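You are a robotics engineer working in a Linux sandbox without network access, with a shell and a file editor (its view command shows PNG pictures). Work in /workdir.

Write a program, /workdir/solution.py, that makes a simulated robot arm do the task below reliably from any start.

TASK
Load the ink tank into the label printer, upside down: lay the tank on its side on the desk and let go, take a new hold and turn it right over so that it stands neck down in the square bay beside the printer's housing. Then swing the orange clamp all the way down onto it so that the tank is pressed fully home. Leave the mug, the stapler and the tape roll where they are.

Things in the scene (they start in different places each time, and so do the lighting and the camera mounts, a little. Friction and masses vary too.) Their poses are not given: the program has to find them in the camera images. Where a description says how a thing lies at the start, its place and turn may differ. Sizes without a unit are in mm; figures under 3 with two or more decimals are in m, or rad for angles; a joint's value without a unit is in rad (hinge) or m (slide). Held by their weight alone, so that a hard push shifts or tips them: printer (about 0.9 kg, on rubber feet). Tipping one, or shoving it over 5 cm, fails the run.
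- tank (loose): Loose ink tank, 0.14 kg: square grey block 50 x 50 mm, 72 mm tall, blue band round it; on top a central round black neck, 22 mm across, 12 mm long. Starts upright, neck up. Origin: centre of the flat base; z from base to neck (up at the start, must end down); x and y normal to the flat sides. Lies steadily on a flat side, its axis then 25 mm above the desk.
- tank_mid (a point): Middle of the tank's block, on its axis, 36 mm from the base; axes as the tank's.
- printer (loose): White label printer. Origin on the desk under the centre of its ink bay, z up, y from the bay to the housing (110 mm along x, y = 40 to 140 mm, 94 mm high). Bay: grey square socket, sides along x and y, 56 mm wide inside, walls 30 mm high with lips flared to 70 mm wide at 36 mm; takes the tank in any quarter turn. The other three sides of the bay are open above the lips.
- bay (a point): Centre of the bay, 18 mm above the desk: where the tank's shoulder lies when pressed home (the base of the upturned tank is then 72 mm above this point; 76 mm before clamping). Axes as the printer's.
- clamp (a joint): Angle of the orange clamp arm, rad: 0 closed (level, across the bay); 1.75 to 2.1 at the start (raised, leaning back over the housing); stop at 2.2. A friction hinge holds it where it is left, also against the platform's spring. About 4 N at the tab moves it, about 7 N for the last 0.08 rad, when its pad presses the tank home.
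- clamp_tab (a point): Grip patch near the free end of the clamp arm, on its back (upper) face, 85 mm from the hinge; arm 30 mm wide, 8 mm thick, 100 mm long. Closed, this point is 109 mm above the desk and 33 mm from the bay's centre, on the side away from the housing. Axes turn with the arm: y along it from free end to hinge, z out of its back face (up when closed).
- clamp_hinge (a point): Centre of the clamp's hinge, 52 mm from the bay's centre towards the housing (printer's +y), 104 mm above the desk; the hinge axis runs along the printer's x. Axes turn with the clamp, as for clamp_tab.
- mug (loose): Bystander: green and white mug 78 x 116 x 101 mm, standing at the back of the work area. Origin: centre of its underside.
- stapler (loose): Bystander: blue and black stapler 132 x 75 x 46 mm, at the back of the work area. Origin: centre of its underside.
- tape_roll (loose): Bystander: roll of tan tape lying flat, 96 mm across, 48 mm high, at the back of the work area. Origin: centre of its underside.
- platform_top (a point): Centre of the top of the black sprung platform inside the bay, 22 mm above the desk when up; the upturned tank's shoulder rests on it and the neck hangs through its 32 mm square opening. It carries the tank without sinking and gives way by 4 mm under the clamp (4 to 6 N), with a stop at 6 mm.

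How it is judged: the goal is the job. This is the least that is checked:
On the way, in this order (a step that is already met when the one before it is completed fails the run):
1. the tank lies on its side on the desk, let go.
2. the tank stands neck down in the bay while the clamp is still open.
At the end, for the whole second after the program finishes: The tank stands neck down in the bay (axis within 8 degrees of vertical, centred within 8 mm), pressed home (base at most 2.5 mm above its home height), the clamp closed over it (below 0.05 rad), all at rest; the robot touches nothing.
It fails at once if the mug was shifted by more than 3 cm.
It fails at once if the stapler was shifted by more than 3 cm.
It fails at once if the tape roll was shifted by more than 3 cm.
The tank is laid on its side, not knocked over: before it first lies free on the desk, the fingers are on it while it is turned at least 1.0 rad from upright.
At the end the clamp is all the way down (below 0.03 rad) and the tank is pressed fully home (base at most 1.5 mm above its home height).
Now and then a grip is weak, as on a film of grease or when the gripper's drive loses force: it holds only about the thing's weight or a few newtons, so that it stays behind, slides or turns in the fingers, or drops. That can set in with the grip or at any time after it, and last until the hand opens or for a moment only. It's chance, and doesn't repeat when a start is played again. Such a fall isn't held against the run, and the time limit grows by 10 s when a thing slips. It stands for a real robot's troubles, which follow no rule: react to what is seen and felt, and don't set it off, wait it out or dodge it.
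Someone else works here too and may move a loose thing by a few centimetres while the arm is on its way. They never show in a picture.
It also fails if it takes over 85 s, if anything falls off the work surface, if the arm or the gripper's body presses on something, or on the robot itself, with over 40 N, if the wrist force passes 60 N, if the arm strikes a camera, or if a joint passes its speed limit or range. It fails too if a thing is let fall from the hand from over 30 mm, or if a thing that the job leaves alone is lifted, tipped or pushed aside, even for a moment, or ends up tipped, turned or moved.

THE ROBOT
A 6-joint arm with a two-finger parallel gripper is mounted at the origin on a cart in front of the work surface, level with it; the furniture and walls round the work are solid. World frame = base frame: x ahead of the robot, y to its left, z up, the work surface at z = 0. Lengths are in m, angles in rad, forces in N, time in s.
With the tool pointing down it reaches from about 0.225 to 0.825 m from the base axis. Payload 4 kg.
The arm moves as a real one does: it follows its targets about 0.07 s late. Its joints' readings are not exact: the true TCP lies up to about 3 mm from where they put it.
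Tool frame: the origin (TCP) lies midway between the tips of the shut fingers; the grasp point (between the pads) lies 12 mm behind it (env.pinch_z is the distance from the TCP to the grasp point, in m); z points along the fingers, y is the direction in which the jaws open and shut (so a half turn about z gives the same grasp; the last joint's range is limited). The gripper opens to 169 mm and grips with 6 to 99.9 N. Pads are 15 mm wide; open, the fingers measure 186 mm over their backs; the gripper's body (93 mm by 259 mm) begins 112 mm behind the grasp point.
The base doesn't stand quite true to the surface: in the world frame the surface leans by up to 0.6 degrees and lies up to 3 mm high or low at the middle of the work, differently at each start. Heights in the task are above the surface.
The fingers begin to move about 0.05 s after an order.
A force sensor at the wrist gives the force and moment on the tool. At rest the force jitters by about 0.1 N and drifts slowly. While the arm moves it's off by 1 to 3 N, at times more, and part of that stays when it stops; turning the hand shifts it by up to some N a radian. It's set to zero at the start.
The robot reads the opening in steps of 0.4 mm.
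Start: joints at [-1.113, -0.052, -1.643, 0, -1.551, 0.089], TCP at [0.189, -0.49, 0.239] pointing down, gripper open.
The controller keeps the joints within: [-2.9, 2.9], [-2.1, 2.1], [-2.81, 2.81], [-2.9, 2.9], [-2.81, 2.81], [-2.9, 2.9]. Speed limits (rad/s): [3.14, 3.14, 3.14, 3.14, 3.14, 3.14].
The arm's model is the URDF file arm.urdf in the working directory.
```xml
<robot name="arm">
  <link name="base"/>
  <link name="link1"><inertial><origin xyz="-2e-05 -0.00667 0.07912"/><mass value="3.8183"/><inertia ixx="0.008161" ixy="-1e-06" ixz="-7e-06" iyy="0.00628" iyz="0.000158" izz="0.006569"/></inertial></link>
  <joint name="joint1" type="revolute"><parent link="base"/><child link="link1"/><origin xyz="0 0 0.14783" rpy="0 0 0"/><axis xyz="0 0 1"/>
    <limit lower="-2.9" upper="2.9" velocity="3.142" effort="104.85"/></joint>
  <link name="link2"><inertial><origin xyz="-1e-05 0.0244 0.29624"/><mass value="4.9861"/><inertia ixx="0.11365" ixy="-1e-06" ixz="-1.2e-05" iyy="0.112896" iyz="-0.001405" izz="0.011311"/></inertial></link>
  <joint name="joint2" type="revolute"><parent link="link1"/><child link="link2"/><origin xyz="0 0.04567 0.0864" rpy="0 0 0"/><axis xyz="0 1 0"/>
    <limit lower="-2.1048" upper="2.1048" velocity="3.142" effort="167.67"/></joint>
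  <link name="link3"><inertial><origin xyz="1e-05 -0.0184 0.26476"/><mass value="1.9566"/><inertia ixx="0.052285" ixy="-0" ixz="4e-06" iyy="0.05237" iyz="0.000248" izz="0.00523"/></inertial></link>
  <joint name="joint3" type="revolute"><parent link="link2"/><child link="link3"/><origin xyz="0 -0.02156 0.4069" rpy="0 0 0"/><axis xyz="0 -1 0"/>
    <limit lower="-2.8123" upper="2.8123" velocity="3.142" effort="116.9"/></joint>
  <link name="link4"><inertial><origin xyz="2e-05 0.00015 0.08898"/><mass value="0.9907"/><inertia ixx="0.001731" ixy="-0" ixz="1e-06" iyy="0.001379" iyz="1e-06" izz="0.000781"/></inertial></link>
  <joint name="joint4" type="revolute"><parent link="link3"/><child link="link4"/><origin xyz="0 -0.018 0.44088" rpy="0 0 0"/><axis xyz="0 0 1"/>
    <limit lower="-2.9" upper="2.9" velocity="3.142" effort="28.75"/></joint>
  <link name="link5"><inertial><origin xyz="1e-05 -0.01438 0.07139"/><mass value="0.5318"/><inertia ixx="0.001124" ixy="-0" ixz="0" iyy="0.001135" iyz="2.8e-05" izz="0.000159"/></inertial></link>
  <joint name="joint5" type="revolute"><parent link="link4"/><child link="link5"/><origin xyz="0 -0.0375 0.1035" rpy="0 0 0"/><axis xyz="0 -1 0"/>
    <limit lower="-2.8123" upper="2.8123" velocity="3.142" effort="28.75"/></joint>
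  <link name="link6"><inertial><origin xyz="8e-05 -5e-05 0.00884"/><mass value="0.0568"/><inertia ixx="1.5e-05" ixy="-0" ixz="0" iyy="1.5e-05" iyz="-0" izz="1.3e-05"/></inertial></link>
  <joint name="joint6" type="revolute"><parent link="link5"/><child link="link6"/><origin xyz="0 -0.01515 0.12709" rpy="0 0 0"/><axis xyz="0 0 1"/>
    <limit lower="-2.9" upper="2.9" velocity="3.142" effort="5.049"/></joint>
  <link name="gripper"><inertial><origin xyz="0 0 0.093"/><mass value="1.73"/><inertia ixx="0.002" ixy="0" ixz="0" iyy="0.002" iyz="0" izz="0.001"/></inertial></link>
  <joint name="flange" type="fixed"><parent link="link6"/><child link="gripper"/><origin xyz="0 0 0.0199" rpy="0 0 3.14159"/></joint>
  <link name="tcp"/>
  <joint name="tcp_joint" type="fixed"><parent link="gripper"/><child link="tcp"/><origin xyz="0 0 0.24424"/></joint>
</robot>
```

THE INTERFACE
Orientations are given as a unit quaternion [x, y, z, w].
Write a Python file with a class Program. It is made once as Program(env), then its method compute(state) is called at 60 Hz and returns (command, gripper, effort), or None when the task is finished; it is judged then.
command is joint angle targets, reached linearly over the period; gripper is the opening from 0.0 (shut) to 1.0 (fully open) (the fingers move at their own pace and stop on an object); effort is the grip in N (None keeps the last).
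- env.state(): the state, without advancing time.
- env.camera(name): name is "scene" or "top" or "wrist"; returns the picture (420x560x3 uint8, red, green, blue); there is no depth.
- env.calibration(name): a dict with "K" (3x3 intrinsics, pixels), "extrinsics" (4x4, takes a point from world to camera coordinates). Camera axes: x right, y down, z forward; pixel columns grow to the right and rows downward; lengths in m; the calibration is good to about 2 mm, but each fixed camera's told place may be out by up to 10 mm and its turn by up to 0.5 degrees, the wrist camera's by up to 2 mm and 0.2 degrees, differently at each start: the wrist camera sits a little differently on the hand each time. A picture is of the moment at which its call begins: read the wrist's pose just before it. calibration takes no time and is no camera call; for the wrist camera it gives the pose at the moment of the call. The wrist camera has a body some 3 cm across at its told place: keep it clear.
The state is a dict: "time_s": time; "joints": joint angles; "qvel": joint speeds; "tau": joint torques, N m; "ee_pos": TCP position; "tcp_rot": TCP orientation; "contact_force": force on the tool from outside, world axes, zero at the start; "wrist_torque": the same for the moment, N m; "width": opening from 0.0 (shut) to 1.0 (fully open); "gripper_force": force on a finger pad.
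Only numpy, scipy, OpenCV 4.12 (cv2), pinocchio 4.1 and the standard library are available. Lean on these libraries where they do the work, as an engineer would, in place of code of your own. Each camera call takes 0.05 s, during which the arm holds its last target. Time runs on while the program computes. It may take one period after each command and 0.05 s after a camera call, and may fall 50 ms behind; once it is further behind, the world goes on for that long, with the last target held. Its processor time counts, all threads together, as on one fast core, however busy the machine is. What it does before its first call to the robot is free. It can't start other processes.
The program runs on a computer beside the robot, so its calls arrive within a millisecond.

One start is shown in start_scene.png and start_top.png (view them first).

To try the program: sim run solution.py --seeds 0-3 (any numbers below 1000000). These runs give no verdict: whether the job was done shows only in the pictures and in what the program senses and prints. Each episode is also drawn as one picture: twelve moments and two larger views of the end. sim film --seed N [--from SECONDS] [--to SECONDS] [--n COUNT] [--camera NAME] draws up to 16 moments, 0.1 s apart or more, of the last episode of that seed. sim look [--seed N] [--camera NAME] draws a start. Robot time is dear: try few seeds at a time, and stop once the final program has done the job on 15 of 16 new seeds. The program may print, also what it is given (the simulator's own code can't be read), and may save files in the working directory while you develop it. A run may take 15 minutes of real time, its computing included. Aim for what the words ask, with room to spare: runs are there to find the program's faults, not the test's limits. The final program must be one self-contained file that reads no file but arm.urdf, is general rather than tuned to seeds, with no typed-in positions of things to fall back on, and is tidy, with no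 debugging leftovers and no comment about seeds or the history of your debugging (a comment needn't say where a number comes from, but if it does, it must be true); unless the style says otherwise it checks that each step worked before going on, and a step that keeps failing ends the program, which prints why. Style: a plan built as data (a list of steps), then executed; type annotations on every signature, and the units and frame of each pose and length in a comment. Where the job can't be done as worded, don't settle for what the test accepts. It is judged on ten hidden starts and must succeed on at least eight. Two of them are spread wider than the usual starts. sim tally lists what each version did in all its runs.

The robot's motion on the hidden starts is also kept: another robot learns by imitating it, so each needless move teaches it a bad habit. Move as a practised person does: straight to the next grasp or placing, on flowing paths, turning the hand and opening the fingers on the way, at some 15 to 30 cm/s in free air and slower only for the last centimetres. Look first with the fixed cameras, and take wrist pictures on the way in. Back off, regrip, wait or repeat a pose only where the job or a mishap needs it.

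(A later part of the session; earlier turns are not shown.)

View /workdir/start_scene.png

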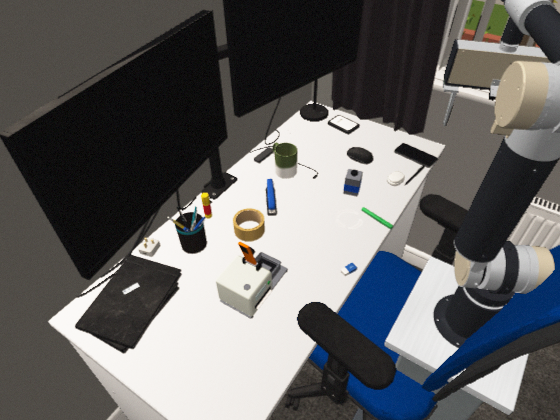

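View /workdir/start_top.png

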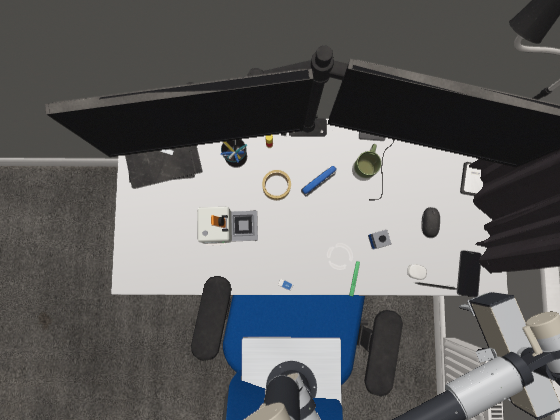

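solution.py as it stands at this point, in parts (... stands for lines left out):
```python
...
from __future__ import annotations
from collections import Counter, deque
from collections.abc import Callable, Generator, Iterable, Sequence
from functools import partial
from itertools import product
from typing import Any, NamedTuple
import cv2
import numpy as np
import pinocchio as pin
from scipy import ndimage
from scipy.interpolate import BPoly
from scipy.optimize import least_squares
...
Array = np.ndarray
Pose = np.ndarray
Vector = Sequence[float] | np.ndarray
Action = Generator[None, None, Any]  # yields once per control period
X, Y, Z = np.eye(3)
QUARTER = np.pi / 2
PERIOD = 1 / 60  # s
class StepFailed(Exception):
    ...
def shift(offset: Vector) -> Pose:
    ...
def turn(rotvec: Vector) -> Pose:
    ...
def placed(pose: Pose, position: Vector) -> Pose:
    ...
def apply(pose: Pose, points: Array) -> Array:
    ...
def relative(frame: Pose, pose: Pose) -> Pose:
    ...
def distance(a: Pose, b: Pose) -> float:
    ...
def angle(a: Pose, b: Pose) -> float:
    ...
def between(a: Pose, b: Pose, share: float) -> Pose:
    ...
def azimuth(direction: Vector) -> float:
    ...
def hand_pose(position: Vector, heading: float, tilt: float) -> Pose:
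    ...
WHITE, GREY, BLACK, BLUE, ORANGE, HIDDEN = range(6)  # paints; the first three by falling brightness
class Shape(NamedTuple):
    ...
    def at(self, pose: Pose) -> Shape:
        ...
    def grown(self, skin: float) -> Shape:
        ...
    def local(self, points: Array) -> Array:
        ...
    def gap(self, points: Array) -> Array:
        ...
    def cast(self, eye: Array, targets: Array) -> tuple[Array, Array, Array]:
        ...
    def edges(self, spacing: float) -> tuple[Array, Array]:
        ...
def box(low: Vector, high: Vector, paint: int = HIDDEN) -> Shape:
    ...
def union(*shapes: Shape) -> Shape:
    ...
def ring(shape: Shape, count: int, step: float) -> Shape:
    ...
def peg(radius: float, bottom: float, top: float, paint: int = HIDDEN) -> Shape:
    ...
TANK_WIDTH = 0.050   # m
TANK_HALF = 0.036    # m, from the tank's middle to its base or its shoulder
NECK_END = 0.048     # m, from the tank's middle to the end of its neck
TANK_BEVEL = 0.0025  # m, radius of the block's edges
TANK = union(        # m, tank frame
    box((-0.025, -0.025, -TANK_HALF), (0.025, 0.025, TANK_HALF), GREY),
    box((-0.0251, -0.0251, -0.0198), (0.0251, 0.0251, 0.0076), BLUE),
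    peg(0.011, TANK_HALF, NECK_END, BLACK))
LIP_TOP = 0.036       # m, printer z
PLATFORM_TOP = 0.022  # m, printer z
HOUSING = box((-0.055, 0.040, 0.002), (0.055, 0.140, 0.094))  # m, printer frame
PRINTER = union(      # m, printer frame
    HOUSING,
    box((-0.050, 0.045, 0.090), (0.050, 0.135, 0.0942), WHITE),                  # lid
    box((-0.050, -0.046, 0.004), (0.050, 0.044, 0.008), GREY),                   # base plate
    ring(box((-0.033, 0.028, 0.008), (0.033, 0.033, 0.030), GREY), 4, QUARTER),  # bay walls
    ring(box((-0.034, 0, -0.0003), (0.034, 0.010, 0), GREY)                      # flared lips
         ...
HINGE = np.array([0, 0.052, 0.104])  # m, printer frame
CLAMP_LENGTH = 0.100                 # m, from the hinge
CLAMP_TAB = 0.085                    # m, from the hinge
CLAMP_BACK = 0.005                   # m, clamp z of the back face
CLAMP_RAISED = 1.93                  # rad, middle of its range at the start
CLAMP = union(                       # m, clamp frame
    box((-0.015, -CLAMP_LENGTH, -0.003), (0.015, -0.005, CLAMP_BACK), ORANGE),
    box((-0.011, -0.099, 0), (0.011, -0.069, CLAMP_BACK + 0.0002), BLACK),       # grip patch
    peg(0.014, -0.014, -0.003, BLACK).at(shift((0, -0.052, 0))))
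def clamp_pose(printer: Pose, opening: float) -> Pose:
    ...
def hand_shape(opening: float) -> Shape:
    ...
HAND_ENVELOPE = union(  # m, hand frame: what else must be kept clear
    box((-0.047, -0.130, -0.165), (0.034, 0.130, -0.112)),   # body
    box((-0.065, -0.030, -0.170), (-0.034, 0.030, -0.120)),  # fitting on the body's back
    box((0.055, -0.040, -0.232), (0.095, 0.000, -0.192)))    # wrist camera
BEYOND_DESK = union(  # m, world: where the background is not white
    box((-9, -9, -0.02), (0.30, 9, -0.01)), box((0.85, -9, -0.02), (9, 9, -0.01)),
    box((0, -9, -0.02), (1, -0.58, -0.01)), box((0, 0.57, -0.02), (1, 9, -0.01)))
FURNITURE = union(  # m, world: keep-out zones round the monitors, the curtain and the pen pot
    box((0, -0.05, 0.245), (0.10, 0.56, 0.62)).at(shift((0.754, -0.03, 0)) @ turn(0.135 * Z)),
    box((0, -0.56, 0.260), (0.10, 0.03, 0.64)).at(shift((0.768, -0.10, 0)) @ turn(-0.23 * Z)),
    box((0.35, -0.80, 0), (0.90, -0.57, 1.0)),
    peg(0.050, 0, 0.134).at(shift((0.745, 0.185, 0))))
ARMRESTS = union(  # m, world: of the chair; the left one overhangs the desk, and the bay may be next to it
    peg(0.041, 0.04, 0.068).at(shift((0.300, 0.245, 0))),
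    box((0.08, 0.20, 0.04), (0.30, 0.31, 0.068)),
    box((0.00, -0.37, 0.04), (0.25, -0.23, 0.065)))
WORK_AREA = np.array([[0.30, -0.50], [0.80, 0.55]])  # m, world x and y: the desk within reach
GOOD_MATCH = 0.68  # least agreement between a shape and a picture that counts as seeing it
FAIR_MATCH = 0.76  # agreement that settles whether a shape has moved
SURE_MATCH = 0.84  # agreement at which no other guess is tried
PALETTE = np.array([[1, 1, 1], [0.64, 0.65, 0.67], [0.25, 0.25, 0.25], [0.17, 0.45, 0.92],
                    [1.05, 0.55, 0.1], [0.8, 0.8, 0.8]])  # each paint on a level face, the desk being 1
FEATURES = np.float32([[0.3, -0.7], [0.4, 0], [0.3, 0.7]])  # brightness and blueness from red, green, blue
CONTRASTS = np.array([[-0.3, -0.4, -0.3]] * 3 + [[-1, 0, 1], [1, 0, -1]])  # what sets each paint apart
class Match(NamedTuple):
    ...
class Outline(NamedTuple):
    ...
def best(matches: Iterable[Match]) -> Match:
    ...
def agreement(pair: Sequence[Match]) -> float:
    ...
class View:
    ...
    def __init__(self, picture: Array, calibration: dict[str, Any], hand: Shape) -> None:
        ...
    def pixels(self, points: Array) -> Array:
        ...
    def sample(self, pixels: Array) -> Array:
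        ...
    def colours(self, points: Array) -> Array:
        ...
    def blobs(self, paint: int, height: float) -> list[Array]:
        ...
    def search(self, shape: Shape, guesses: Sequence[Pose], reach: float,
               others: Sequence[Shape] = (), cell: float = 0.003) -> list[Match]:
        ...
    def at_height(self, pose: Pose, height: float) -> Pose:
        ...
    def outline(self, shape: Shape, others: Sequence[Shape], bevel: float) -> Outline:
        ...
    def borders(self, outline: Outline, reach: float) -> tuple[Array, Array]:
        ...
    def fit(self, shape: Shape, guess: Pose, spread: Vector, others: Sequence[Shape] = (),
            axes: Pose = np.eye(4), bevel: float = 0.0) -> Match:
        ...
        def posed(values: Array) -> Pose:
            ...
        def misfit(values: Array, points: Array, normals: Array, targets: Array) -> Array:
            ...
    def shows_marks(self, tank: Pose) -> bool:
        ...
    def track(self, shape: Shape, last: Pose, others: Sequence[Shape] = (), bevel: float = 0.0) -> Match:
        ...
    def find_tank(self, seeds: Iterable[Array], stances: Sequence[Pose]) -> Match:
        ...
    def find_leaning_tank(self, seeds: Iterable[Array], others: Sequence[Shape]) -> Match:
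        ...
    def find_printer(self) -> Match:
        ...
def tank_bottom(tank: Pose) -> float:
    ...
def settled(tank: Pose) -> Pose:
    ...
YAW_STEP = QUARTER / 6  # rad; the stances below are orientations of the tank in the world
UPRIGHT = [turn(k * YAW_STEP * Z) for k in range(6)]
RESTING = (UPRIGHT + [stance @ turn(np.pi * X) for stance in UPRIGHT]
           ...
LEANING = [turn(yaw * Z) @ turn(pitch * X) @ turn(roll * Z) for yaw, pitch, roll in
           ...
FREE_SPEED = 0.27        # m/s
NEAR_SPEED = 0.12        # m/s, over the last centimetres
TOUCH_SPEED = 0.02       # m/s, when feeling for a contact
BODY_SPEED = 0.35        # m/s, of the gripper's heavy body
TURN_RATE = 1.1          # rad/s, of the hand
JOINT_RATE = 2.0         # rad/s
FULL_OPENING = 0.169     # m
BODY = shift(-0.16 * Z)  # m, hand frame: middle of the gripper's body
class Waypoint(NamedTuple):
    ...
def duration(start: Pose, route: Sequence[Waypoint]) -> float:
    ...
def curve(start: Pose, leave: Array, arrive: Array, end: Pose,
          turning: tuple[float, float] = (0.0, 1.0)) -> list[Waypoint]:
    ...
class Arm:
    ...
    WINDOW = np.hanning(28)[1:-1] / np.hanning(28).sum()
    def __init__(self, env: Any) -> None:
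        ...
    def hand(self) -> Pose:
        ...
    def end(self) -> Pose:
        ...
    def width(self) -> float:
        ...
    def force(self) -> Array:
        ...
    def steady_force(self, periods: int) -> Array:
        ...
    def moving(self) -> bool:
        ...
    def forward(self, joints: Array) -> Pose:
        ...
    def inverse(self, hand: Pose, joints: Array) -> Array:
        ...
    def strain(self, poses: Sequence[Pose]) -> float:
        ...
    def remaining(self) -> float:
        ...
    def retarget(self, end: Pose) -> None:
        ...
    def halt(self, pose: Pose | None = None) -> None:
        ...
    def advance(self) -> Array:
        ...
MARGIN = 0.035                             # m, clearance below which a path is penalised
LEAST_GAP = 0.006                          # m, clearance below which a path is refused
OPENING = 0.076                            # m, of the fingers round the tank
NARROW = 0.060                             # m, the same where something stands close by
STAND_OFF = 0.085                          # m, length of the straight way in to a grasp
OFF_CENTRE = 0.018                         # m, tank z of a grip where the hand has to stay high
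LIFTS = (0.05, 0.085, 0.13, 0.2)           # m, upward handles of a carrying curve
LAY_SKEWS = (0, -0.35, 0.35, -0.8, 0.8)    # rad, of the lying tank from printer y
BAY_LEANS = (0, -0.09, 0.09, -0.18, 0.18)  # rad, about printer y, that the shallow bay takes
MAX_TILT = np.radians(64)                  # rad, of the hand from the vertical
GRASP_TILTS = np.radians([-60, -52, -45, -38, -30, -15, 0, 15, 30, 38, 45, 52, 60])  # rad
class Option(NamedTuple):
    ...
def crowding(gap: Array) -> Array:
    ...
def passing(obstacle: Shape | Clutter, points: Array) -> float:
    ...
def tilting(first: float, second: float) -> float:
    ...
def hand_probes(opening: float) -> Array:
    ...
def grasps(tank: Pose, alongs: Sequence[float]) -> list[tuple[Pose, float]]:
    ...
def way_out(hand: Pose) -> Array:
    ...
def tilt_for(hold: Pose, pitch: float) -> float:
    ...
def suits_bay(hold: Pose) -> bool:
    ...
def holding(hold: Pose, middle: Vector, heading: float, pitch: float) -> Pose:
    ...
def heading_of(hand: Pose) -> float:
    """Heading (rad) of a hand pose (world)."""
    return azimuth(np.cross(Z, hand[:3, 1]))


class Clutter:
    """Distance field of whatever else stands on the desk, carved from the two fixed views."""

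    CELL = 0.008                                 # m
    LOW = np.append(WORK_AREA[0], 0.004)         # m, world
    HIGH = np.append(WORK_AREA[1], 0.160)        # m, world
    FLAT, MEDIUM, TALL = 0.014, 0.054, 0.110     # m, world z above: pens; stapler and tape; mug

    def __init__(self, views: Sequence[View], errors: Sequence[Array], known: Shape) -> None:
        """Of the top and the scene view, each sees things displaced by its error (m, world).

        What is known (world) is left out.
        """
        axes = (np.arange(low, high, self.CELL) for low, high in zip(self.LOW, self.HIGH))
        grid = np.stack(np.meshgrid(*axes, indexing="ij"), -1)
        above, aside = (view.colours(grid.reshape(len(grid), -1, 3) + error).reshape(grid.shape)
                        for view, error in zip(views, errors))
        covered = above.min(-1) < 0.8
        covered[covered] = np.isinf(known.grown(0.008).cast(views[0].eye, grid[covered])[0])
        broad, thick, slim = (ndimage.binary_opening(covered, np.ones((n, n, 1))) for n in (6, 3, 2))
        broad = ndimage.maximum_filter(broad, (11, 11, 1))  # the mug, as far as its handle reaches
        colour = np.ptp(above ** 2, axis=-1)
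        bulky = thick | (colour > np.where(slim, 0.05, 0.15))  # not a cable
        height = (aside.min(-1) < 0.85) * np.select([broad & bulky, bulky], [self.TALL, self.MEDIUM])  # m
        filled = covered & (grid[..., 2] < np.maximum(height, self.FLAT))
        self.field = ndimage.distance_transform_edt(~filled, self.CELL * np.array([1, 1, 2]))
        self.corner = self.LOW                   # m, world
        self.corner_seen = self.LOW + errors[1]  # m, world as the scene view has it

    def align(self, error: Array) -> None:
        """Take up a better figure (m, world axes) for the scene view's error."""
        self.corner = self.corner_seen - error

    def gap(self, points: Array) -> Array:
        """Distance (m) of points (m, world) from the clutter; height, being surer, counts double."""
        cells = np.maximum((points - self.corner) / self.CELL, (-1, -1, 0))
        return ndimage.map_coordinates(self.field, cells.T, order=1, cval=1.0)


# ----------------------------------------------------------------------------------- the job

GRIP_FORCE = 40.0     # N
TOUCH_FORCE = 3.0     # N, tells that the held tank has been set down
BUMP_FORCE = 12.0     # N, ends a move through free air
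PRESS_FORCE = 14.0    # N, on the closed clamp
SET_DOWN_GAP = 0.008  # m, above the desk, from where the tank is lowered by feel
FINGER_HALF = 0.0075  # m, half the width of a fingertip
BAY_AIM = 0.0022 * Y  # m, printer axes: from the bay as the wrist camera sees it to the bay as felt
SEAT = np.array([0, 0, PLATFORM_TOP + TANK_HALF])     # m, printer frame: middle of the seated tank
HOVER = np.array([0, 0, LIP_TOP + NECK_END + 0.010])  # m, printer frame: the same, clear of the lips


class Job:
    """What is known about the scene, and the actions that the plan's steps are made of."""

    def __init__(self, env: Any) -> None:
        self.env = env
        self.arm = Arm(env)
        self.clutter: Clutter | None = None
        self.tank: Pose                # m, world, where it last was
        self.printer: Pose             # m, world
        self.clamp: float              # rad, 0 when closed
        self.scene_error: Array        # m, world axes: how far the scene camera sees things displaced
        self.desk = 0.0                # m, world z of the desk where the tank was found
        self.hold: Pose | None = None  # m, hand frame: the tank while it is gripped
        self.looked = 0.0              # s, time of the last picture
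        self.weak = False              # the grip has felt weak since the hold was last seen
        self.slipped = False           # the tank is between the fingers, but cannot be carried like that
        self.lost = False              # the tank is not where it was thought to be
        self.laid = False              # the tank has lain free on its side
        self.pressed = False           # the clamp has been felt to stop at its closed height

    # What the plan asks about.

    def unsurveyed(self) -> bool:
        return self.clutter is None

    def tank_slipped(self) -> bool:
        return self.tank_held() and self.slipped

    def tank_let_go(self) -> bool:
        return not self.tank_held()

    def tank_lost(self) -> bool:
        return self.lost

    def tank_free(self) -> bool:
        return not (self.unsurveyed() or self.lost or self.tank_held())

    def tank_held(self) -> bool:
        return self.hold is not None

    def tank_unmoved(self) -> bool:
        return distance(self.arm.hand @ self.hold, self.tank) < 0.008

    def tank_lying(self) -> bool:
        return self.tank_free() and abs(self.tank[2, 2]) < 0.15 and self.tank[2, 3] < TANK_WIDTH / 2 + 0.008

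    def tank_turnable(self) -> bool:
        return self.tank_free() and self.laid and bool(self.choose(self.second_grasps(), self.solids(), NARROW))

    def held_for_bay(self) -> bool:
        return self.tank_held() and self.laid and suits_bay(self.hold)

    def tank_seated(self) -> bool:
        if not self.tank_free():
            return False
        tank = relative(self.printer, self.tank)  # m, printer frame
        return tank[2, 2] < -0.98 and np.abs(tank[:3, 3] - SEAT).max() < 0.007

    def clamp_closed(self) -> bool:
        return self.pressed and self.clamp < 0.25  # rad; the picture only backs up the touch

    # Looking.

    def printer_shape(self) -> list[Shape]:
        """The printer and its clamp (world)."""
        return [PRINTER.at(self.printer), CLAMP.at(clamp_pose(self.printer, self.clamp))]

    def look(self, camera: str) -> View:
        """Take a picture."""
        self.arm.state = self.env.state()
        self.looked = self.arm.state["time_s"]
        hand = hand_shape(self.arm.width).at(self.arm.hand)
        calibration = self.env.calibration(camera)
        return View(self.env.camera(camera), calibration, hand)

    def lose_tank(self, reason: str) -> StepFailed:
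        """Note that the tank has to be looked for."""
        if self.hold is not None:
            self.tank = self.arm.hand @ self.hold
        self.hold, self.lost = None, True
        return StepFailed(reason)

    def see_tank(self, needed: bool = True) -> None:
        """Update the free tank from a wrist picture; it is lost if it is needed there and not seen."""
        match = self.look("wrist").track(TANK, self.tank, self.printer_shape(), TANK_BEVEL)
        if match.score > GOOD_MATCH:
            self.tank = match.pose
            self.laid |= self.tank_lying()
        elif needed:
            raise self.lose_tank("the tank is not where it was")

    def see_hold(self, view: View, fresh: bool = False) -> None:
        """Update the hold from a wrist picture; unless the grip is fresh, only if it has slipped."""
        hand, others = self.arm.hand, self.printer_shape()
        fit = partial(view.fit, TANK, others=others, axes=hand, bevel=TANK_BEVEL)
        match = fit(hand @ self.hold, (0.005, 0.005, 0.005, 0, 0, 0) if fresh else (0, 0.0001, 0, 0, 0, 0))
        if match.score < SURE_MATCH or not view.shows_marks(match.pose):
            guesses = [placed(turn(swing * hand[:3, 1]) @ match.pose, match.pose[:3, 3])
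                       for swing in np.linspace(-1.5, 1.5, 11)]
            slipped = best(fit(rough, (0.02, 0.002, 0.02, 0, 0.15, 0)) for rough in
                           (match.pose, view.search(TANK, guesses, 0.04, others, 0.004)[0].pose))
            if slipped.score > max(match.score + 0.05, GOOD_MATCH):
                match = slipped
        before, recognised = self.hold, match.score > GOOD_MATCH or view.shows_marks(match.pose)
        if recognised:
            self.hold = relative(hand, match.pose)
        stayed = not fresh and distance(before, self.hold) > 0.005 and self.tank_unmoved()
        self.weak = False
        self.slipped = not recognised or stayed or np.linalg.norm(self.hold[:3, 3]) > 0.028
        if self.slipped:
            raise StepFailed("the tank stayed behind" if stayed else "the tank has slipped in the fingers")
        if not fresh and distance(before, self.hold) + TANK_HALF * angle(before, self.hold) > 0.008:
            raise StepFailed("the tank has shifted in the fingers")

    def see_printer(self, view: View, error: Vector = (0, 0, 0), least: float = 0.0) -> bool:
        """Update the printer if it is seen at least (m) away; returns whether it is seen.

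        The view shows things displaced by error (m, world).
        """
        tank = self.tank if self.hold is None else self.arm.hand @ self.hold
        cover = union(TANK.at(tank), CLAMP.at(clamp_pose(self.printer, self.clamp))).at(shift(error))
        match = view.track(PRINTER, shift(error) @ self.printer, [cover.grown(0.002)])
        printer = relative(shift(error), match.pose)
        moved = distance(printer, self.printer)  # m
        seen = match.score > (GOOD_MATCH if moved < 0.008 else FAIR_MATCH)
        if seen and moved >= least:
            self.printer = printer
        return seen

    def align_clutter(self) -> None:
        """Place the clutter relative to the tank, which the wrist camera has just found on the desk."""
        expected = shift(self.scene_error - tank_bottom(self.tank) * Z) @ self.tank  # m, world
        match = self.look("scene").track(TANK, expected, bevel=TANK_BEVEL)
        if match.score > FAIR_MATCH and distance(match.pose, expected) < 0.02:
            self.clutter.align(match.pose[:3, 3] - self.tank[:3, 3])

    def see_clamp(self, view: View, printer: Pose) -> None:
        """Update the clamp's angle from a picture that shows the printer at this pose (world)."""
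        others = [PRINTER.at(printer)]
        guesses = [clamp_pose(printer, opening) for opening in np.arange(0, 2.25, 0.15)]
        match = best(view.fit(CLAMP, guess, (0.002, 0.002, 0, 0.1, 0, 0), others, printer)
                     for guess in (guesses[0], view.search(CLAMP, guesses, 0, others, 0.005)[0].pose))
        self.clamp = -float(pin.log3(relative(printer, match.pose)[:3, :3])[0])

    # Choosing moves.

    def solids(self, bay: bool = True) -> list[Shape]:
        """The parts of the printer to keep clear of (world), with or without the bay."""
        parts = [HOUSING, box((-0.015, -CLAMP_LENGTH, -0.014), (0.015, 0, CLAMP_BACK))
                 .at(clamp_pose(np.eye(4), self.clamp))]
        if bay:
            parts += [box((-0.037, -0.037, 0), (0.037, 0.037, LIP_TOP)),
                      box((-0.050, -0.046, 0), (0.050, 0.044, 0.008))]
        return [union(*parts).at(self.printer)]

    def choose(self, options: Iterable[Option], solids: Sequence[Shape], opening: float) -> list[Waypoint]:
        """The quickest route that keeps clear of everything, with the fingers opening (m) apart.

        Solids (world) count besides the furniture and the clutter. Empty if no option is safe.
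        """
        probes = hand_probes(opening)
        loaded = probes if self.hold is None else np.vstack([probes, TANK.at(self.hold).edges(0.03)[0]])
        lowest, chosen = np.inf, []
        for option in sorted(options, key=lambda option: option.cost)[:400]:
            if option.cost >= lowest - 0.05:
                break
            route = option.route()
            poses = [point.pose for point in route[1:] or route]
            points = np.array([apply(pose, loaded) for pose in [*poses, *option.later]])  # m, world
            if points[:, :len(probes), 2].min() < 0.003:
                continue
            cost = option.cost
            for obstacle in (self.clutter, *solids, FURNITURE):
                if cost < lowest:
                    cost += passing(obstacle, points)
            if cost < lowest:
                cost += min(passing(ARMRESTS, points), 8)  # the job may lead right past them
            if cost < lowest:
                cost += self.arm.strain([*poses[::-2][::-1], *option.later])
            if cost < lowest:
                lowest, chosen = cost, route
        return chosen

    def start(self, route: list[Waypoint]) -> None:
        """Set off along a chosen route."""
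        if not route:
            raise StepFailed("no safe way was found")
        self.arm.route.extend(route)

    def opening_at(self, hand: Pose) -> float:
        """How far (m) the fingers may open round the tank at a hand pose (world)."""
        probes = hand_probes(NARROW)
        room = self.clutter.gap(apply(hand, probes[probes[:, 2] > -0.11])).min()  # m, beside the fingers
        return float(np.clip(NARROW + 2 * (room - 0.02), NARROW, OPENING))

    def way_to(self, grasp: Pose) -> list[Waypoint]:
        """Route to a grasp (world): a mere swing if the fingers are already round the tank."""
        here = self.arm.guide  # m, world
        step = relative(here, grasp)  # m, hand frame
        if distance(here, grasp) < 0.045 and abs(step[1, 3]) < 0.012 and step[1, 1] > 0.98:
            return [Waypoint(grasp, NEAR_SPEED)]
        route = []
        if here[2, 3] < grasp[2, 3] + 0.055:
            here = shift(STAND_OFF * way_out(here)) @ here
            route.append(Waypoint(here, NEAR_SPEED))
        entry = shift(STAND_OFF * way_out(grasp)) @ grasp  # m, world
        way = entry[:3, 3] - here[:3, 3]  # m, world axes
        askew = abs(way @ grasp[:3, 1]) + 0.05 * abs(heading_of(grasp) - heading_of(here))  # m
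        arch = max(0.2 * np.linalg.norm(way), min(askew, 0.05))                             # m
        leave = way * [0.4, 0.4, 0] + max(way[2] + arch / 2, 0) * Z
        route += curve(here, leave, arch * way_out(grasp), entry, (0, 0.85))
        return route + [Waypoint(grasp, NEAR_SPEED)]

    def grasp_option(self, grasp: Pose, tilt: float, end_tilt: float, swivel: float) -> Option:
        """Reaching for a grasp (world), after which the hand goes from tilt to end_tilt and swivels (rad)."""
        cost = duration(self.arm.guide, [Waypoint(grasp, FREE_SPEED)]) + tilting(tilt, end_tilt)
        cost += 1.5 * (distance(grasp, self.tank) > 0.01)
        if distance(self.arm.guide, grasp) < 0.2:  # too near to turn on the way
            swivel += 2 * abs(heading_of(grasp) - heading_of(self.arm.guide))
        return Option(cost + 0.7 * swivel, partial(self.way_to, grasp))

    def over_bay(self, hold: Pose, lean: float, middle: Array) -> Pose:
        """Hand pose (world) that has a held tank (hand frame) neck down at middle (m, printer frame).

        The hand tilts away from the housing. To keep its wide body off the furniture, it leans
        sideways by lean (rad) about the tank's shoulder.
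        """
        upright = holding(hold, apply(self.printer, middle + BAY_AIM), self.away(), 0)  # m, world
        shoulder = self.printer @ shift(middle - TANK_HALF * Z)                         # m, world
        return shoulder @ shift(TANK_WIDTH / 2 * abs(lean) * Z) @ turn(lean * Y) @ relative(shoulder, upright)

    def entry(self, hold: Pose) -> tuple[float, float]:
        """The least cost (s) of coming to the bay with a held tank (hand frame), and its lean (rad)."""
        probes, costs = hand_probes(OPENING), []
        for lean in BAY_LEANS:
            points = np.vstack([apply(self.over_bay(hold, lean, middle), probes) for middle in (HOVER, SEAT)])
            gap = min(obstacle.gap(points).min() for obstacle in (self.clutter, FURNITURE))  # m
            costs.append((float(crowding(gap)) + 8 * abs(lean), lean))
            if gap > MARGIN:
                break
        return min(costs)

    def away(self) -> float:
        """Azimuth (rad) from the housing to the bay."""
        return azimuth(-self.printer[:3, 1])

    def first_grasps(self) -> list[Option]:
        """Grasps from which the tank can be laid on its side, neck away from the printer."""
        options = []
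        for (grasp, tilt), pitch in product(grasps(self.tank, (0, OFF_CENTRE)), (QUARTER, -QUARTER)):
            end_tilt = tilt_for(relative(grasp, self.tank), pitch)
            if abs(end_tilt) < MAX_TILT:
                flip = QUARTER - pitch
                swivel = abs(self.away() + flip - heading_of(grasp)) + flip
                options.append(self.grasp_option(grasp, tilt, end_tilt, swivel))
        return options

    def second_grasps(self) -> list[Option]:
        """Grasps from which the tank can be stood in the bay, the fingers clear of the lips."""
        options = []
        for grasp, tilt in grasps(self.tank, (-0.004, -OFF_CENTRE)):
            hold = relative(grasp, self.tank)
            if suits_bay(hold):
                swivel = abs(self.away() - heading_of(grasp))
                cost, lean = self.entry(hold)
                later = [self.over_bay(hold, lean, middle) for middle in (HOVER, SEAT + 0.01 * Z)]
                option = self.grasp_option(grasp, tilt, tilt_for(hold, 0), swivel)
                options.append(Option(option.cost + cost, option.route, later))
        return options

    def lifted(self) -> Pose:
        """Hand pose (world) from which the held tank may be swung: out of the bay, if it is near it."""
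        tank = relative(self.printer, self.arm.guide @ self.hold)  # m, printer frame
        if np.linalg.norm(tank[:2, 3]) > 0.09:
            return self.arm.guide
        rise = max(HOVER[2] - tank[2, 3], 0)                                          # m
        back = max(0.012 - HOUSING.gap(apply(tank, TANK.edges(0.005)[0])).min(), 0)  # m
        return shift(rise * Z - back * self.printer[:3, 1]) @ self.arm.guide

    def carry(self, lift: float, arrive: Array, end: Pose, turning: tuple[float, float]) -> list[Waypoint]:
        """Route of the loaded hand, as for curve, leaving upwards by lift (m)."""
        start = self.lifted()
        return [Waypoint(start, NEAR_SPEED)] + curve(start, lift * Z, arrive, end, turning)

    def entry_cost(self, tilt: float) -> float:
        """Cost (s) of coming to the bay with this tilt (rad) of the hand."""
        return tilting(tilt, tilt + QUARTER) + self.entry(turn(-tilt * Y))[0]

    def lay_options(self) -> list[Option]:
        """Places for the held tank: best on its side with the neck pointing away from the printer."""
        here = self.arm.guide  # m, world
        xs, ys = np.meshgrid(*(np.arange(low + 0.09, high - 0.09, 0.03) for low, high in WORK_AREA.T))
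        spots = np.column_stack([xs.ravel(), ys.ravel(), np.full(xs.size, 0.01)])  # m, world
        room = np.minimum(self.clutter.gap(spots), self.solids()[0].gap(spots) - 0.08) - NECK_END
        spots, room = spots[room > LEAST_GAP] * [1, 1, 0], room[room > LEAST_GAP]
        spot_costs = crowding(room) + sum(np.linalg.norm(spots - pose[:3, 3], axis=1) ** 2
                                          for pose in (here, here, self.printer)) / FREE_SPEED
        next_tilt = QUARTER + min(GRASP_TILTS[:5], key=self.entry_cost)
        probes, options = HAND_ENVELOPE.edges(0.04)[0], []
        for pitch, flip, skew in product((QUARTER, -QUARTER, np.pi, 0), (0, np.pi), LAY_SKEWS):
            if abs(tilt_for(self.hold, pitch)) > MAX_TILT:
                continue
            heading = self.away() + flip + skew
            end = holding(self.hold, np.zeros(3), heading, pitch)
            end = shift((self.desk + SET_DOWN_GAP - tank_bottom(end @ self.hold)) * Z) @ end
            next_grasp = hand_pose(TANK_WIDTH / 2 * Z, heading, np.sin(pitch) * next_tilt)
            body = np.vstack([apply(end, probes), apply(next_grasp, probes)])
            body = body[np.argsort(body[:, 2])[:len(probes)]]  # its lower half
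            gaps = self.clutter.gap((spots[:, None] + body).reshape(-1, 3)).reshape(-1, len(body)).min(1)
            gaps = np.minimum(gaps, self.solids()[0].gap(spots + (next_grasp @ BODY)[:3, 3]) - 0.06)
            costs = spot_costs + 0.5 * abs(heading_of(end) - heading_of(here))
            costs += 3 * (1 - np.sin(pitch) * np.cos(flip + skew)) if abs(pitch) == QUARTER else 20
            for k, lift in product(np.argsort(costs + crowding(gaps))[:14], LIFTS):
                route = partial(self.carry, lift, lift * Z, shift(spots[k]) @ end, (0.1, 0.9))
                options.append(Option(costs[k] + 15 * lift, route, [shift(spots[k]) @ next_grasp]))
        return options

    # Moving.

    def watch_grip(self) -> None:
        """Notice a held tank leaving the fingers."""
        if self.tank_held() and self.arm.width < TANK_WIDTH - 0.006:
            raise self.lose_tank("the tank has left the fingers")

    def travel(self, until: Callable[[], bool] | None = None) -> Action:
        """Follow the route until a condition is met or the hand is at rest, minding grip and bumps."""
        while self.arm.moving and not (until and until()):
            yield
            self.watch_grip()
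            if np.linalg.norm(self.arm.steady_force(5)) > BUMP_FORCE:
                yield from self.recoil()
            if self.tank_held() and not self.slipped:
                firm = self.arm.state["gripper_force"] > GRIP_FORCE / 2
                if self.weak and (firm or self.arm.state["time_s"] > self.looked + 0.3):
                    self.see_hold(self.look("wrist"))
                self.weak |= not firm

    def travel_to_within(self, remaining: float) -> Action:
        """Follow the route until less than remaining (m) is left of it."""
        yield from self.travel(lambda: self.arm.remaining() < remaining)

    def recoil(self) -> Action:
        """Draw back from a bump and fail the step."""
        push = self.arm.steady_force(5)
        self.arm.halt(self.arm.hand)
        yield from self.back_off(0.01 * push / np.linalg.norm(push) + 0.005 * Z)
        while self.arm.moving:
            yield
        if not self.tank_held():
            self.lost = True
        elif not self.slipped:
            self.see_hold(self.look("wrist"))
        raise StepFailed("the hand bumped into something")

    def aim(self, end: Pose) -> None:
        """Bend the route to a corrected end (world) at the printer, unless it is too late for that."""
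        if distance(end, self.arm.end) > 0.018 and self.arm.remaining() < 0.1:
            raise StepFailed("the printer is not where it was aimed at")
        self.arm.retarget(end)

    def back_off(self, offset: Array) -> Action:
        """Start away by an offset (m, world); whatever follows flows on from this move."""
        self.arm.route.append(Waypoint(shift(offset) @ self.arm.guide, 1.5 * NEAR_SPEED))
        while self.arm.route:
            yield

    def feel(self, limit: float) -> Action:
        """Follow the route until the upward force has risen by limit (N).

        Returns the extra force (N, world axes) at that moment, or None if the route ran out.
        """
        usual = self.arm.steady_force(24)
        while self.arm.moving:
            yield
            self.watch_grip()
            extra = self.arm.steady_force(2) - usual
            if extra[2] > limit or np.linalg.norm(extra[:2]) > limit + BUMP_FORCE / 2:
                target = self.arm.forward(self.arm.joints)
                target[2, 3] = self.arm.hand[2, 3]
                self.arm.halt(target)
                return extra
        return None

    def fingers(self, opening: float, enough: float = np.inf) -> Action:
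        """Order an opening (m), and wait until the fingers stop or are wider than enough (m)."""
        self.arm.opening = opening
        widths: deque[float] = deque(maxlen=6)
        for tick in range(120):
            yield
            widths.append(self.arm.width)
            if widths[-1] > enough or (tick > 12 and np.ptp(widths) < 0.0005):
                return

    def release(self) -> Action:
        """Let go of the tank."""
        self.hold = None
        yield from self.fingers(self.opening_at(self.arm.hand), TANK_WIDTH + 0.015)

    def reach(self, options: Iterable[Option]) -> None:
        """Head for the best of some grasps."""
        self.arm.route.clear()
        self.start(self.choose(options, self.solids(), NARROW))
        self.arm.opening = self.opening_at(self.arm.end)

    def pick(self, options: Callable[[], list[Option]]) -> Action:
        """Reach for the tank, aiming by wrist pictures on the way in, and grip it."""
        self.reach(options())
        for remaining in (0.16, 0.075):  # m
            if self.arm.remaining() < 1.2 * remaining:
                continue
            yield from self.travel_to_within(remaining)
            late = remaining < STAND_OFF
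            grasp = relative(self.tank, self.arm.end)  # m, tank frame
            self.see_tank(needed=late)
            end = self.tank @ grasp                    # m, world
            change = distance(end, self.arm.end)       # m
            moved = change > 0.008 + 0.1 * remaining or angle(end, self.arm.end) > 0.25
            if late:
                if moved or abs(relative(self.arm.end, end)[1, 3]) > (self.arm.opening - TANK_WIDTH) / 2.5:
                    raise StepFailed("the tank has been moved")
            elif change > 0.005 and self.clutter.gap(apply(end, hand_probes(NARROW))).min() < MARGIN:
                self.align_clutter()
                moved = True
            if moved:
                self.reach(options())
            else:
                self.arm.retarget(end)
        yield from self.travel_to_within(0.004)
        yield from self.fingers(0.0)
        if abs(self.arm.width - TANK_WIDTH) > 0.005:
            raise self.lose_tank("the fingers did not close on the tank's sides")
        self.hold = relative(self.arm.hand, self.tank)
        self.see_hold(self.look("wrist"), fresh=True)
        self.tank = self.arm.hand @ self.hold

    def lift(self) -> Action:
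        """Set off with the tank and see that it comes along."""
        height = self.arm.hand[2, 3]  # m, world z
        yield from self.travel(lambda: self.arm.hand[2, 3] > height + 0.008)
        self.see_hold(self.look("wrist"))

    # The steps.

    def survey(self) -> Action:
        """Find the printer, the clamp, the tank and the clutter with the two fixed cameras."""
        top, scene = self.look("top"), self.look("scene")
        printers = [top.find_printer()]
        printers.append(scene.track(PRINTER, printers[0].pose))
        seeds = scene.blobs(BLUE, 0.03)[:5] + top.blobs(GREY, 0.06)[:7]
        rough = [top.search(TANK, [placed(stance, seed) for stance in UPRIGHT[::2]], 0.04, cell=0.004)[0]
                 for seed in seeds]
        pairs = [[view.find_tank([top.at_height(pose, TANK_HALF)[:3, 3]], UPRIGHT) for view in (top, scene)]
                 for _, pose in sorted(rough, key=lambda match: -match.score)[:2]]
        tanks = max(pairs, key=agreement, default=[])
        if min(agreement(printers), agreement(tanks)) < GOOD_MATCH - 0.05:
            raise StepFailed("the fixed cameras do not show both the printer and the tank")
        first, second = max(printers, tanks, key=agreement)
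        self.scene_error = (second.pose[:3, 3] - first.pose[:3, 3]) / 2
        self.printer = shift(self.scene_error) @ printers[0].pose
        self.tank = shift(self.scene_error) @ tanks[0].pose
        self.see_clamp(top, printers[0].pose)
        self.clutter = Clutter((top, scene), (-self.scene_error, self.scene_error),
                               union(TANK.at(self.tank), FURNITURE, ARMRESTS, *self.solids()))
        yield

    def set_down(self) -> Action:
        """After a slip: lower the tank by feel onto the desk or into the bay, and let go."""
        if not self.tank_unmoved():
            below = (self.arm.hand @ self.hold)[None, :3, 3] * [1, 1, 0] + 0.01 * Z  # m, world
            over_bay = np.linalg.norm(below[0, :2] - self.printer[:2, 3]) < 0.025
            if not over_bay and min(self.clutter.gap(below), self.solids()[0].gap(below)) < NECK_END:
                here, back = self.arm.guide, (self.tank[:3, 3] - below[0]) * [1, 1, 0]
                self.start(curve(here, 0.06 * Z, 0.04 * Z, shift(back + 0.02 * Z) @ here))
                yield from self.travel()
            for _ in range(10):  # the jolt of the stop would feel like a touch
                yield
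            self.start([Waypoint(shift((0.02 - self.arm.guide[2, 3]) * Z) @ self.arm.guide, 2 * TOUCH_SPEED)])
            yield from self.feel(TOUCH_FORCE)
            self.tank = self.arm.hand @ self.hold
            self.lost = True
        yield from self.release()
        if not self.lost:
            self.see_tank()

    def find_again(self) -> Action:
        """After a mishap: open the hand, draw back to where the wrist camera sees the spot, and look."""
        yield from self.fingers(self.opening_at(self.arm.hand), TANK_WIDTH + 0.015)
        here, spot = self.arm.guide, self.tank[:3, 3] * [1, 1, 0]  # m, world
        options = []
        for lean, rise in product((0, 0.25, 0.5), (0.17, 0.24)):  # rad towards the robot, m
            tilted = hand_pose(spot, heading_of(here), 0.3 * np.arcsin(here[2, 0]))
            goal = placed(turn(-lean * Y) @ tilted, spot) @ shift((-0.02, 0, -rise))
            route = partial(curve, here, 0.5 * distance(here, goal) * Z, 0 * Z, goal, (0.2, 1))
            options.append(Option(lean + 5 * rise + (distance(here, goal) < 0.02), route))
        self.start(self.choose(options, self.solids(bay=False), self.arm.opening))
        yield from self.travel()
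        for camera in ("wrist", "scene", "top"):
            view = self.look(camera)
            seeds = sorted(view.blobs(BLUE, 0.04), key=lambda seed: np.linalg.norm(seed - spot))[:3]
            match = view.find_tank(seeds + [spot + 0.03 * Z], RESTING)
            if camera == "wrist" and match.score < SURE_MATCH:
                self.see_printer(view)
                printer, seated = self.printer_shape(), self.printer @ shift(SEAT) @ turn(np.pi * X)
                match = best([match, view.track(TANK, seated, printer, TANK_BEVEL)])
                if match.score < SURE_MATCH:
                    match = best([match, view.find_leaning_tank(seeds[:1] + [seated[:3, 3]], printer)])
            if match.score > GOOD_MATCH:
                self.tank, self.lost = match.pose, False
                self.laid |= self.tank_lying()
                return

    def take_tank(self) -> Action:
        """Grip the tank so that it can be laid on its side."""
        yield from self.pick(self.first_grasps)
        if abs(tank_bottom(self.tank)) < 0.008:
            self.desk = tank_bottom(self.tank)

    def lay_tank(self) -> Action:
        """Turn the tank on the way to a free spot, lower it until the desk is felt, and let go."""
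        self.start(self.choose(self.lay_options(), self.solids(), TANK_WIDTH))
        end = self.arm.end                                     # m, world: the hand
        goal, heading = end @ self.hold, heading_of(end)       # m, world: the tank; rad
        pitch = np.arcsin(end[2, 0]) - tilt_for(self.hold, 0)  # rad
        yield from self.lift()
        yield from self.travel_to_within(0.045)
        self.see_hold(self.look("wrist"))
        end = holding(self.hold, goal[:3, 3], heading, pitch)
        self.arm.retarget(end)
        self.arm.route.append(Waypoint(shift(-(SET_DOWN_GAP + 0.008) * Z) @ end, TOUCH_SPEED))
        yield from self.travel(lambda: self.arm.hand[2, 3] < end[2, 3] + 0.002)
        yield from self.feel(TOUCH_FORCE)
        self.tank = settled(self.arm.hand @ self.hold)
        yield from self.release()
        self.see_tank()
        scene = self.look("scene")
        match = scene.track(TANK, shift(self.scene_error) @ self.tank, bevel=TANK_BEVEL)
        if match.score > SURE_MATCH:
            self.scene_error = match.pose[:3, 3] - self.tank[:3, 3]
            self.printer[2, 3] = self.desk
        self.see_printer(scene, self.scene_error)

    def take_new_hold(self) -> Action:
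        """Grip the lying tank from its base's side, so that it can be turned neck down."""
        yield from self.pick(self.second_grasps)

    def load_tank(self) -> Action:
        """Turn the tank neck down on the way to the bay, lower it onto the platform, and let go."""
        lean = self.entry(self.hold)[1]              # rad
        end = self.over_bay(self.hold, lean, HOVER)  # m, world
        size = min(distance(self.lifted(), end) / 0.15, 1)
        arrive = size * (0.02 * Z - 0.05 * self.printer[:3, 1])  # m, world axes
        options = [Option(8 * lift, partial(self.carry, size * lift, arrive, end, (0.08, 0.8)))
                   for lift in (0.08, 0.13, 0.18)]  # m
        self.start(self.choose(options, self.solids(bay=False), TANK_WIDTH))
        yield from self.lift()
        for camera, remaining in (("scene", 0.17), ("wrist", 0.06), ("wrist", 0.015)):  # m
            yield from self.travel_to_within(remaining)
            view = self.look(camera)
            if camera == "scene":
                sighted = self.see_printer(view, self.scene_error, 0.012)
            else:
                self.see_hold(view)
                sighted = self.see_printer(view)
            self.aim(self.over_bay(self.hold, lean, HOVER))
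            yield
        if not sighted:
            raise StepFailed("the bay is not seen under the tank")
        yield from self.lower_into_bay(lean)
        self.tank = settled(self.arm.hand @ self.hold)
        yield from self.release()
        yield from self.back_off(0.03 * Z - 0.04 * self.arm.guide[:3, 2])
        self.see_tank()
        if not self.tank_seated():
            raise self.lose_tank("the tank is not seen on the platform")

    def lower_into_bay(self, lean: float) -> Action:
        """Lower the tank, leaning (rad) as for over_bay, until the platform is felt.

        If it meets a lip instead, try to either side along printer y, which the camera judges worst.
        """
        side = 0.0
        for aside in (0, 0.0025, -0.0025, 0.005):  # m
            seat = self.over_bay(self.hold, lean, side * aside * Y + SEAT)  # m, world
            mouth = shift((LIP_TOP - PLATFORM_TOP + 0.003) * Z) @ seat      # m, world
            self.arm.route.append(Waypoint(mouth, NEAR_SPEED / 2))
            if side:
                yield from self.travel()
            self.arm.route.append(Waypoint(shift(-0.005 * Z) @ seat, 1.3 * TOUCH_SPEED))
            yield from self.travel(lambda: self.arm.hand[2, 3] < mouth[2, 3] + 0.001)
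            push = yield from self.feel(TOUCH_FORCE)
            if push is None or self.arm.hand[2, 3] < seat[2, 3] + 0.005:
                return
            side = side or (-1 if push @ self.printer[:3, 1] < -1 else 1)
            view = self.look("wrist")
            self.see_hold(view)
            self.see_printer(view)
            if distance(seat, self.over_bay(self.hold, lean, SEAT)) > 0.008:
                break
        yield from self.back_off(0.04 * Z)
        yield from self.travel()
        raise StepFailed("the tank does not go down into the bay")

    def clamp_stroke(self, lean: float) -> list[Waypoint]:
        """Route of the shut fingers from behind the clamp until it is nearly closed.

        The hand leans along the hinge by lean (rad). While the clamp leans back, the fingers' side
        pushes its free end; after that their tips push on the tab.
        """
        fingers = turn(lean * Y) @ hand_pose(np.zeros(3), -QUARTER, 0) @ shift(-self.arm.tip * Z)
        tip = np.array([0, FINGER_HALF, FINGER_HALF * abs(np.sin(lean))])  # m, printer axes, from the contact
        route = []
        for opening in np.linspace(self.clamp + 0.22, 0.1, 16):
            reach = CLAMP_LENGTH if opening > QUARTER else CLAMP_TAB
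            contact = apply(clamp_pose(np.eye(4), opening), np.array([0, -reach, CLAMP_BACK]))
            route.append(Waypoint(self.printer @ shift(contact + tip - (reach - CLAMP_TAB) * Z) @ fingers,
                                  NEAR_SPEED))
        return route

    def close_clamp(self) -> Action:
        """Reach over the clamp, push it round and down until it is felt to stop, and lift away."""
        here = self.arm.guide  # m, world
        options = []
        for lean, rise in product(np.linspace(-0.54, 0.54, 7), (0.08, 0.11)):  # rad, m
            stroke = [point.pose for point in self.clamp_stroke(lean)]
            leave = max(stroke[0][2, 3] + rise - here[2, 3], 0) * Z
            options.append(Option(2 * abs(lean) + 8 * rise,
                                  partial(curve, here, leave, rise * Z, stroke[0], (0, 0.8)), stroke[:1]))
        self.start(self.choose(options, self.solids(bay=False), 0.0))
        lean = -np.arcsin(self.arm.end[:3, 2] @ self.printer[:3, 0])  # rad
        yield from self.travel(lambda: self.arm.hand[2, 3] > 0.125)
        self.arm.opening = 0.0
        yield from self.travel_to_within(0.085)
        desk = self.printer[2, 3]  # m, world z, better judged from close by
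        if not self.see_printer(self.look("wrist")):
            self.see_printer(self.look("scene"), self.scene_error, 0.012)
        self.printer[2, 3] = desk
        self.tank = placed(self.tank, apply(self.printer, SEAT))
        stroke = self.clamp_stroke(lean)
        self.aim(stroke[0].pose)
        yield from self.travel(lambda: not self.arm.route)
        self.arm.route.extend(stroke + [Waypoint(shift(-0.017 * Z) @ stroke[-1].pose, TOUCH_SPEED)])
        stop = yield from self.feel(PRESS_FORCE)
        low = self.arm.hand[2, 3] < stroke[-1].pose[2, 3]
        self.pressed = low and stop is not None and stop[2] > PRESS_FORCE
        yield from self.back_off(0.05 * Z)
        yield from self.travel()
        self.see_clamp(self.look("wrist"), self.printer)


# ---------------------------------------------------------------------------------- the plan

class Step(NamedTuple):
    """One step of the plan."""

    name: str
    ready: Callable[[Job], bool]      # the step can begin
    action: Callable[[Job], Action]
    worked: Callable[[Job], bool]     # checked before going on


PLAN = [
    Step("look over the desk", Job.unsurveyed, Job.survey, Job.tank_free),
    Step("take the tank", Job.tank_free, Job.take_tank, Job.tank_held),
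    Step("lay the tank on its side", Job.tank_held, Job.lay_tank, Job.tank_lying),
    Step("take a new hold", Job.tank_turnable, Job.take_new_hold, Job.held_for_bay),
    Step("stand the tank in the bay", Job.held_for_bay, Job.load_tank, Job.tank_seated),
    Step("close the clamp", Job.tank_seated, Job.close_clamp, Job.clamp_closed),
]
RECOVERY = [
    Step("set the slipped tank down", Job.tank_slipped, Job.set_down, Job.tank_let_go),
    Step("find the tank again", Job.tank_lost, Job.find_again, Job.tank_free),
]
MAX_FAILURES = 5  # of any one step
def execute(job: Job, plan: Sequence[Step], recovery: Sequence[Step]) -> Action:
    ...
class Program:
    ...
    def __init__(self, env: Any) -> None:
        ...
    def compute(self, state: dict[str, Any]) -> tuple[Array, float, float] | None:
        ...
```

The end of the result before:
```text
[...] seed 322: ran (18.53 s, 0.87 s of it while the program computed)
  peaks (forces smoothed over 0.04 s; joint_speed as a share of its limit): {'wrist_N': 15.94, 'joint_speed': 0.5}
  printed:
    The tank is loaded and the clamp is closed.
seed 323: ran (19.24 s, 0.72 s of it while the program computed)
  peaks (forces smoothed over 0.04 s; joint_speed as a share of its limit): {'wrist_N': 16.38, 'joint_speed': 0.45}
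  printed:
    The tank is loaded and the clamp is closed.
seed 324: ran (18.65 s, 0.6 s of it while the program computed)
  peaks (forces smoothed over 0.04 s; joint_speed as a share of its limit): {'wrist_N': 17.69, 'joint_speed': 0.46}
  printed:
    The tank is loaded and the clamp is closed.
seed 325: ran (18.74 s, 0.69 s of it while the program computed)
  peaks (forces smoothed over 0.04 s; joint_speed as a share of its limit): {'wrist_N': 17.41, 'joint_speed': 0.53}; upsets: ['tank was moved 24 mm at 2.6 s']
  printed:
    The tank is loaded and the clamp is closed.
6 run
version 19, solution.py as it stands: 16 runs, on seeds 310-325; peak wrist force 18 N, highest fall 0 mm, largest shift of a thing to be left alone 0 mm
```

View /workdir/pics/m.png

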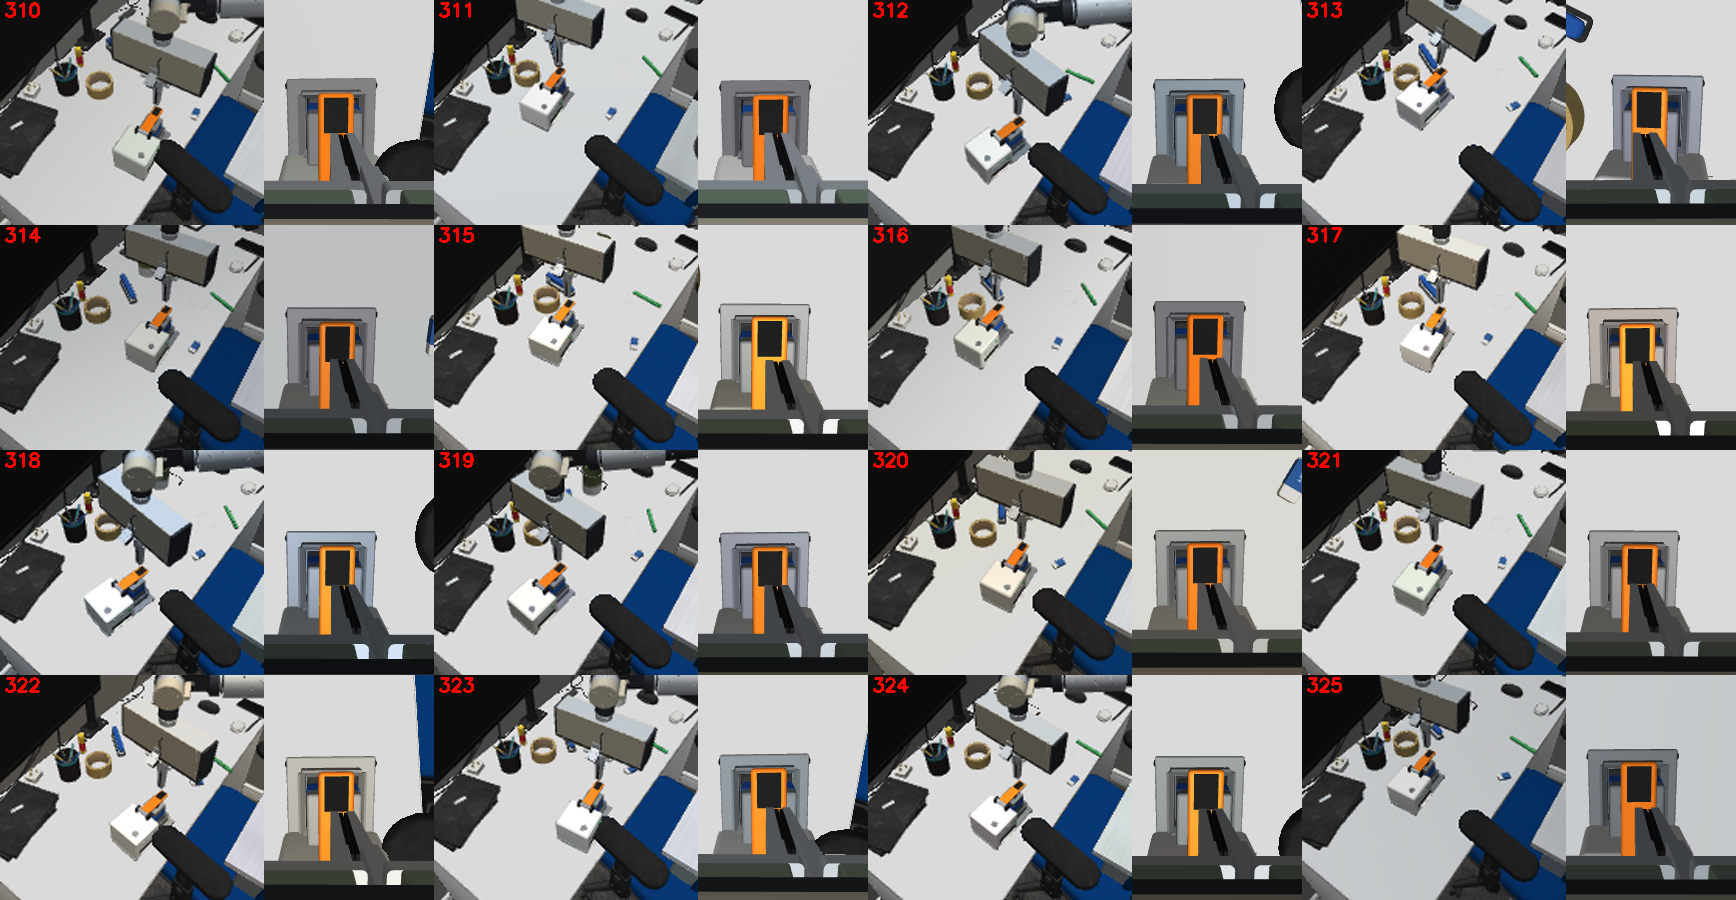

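```bash
cd /workdir; python - <<'E'
s=open('dev/dry.py').read();exec(s[:s.index('I=[]')])
e=E(102);j=Program(e).job;list(j.survey())
def drive(g):
    try:
        for n,_ in enumerate(g):
            d['st']=dict(d['st'],joints=j.arm.advance(),width=max(j.arm.opening,.05)/FULL_OPENING,gripper_force=40);j.arm.state=d['st']
        return 'ended'
    except StepFailed as f: return str(f)
j.reach(j.first_grasps());_print(drive(j.travel()))
j.hold=relative(j.arm.hand,j.tank);j.slipped=True
j.see_tank=lambda needed=True:None
_print('set_down',drive(j.set_down()),j.arm.opening,j.tank_let_go())
j.laid=True;_print('turnable',j.tank_turnable())
e.i['wrist']=e.i['scene'];e.c['wrist']=e.c['scene'];j.lost=True
_print('find_again',drive(j.find_again()),j.tank_free())
E
grep -niE "seed[s ]*[0-9]|debug|todo|pickle|open\(" solution.py; sim tally | tail -1
```

```text
ended
set_down ended 0.076 True
turnable False
find_again ended True
version 19, solution.py as it stands: 16 runs, on seeds 310-325; peak wrist force 18 N, highest fall 0 mm, largest shift of a thing to be left alone 0 mm
```

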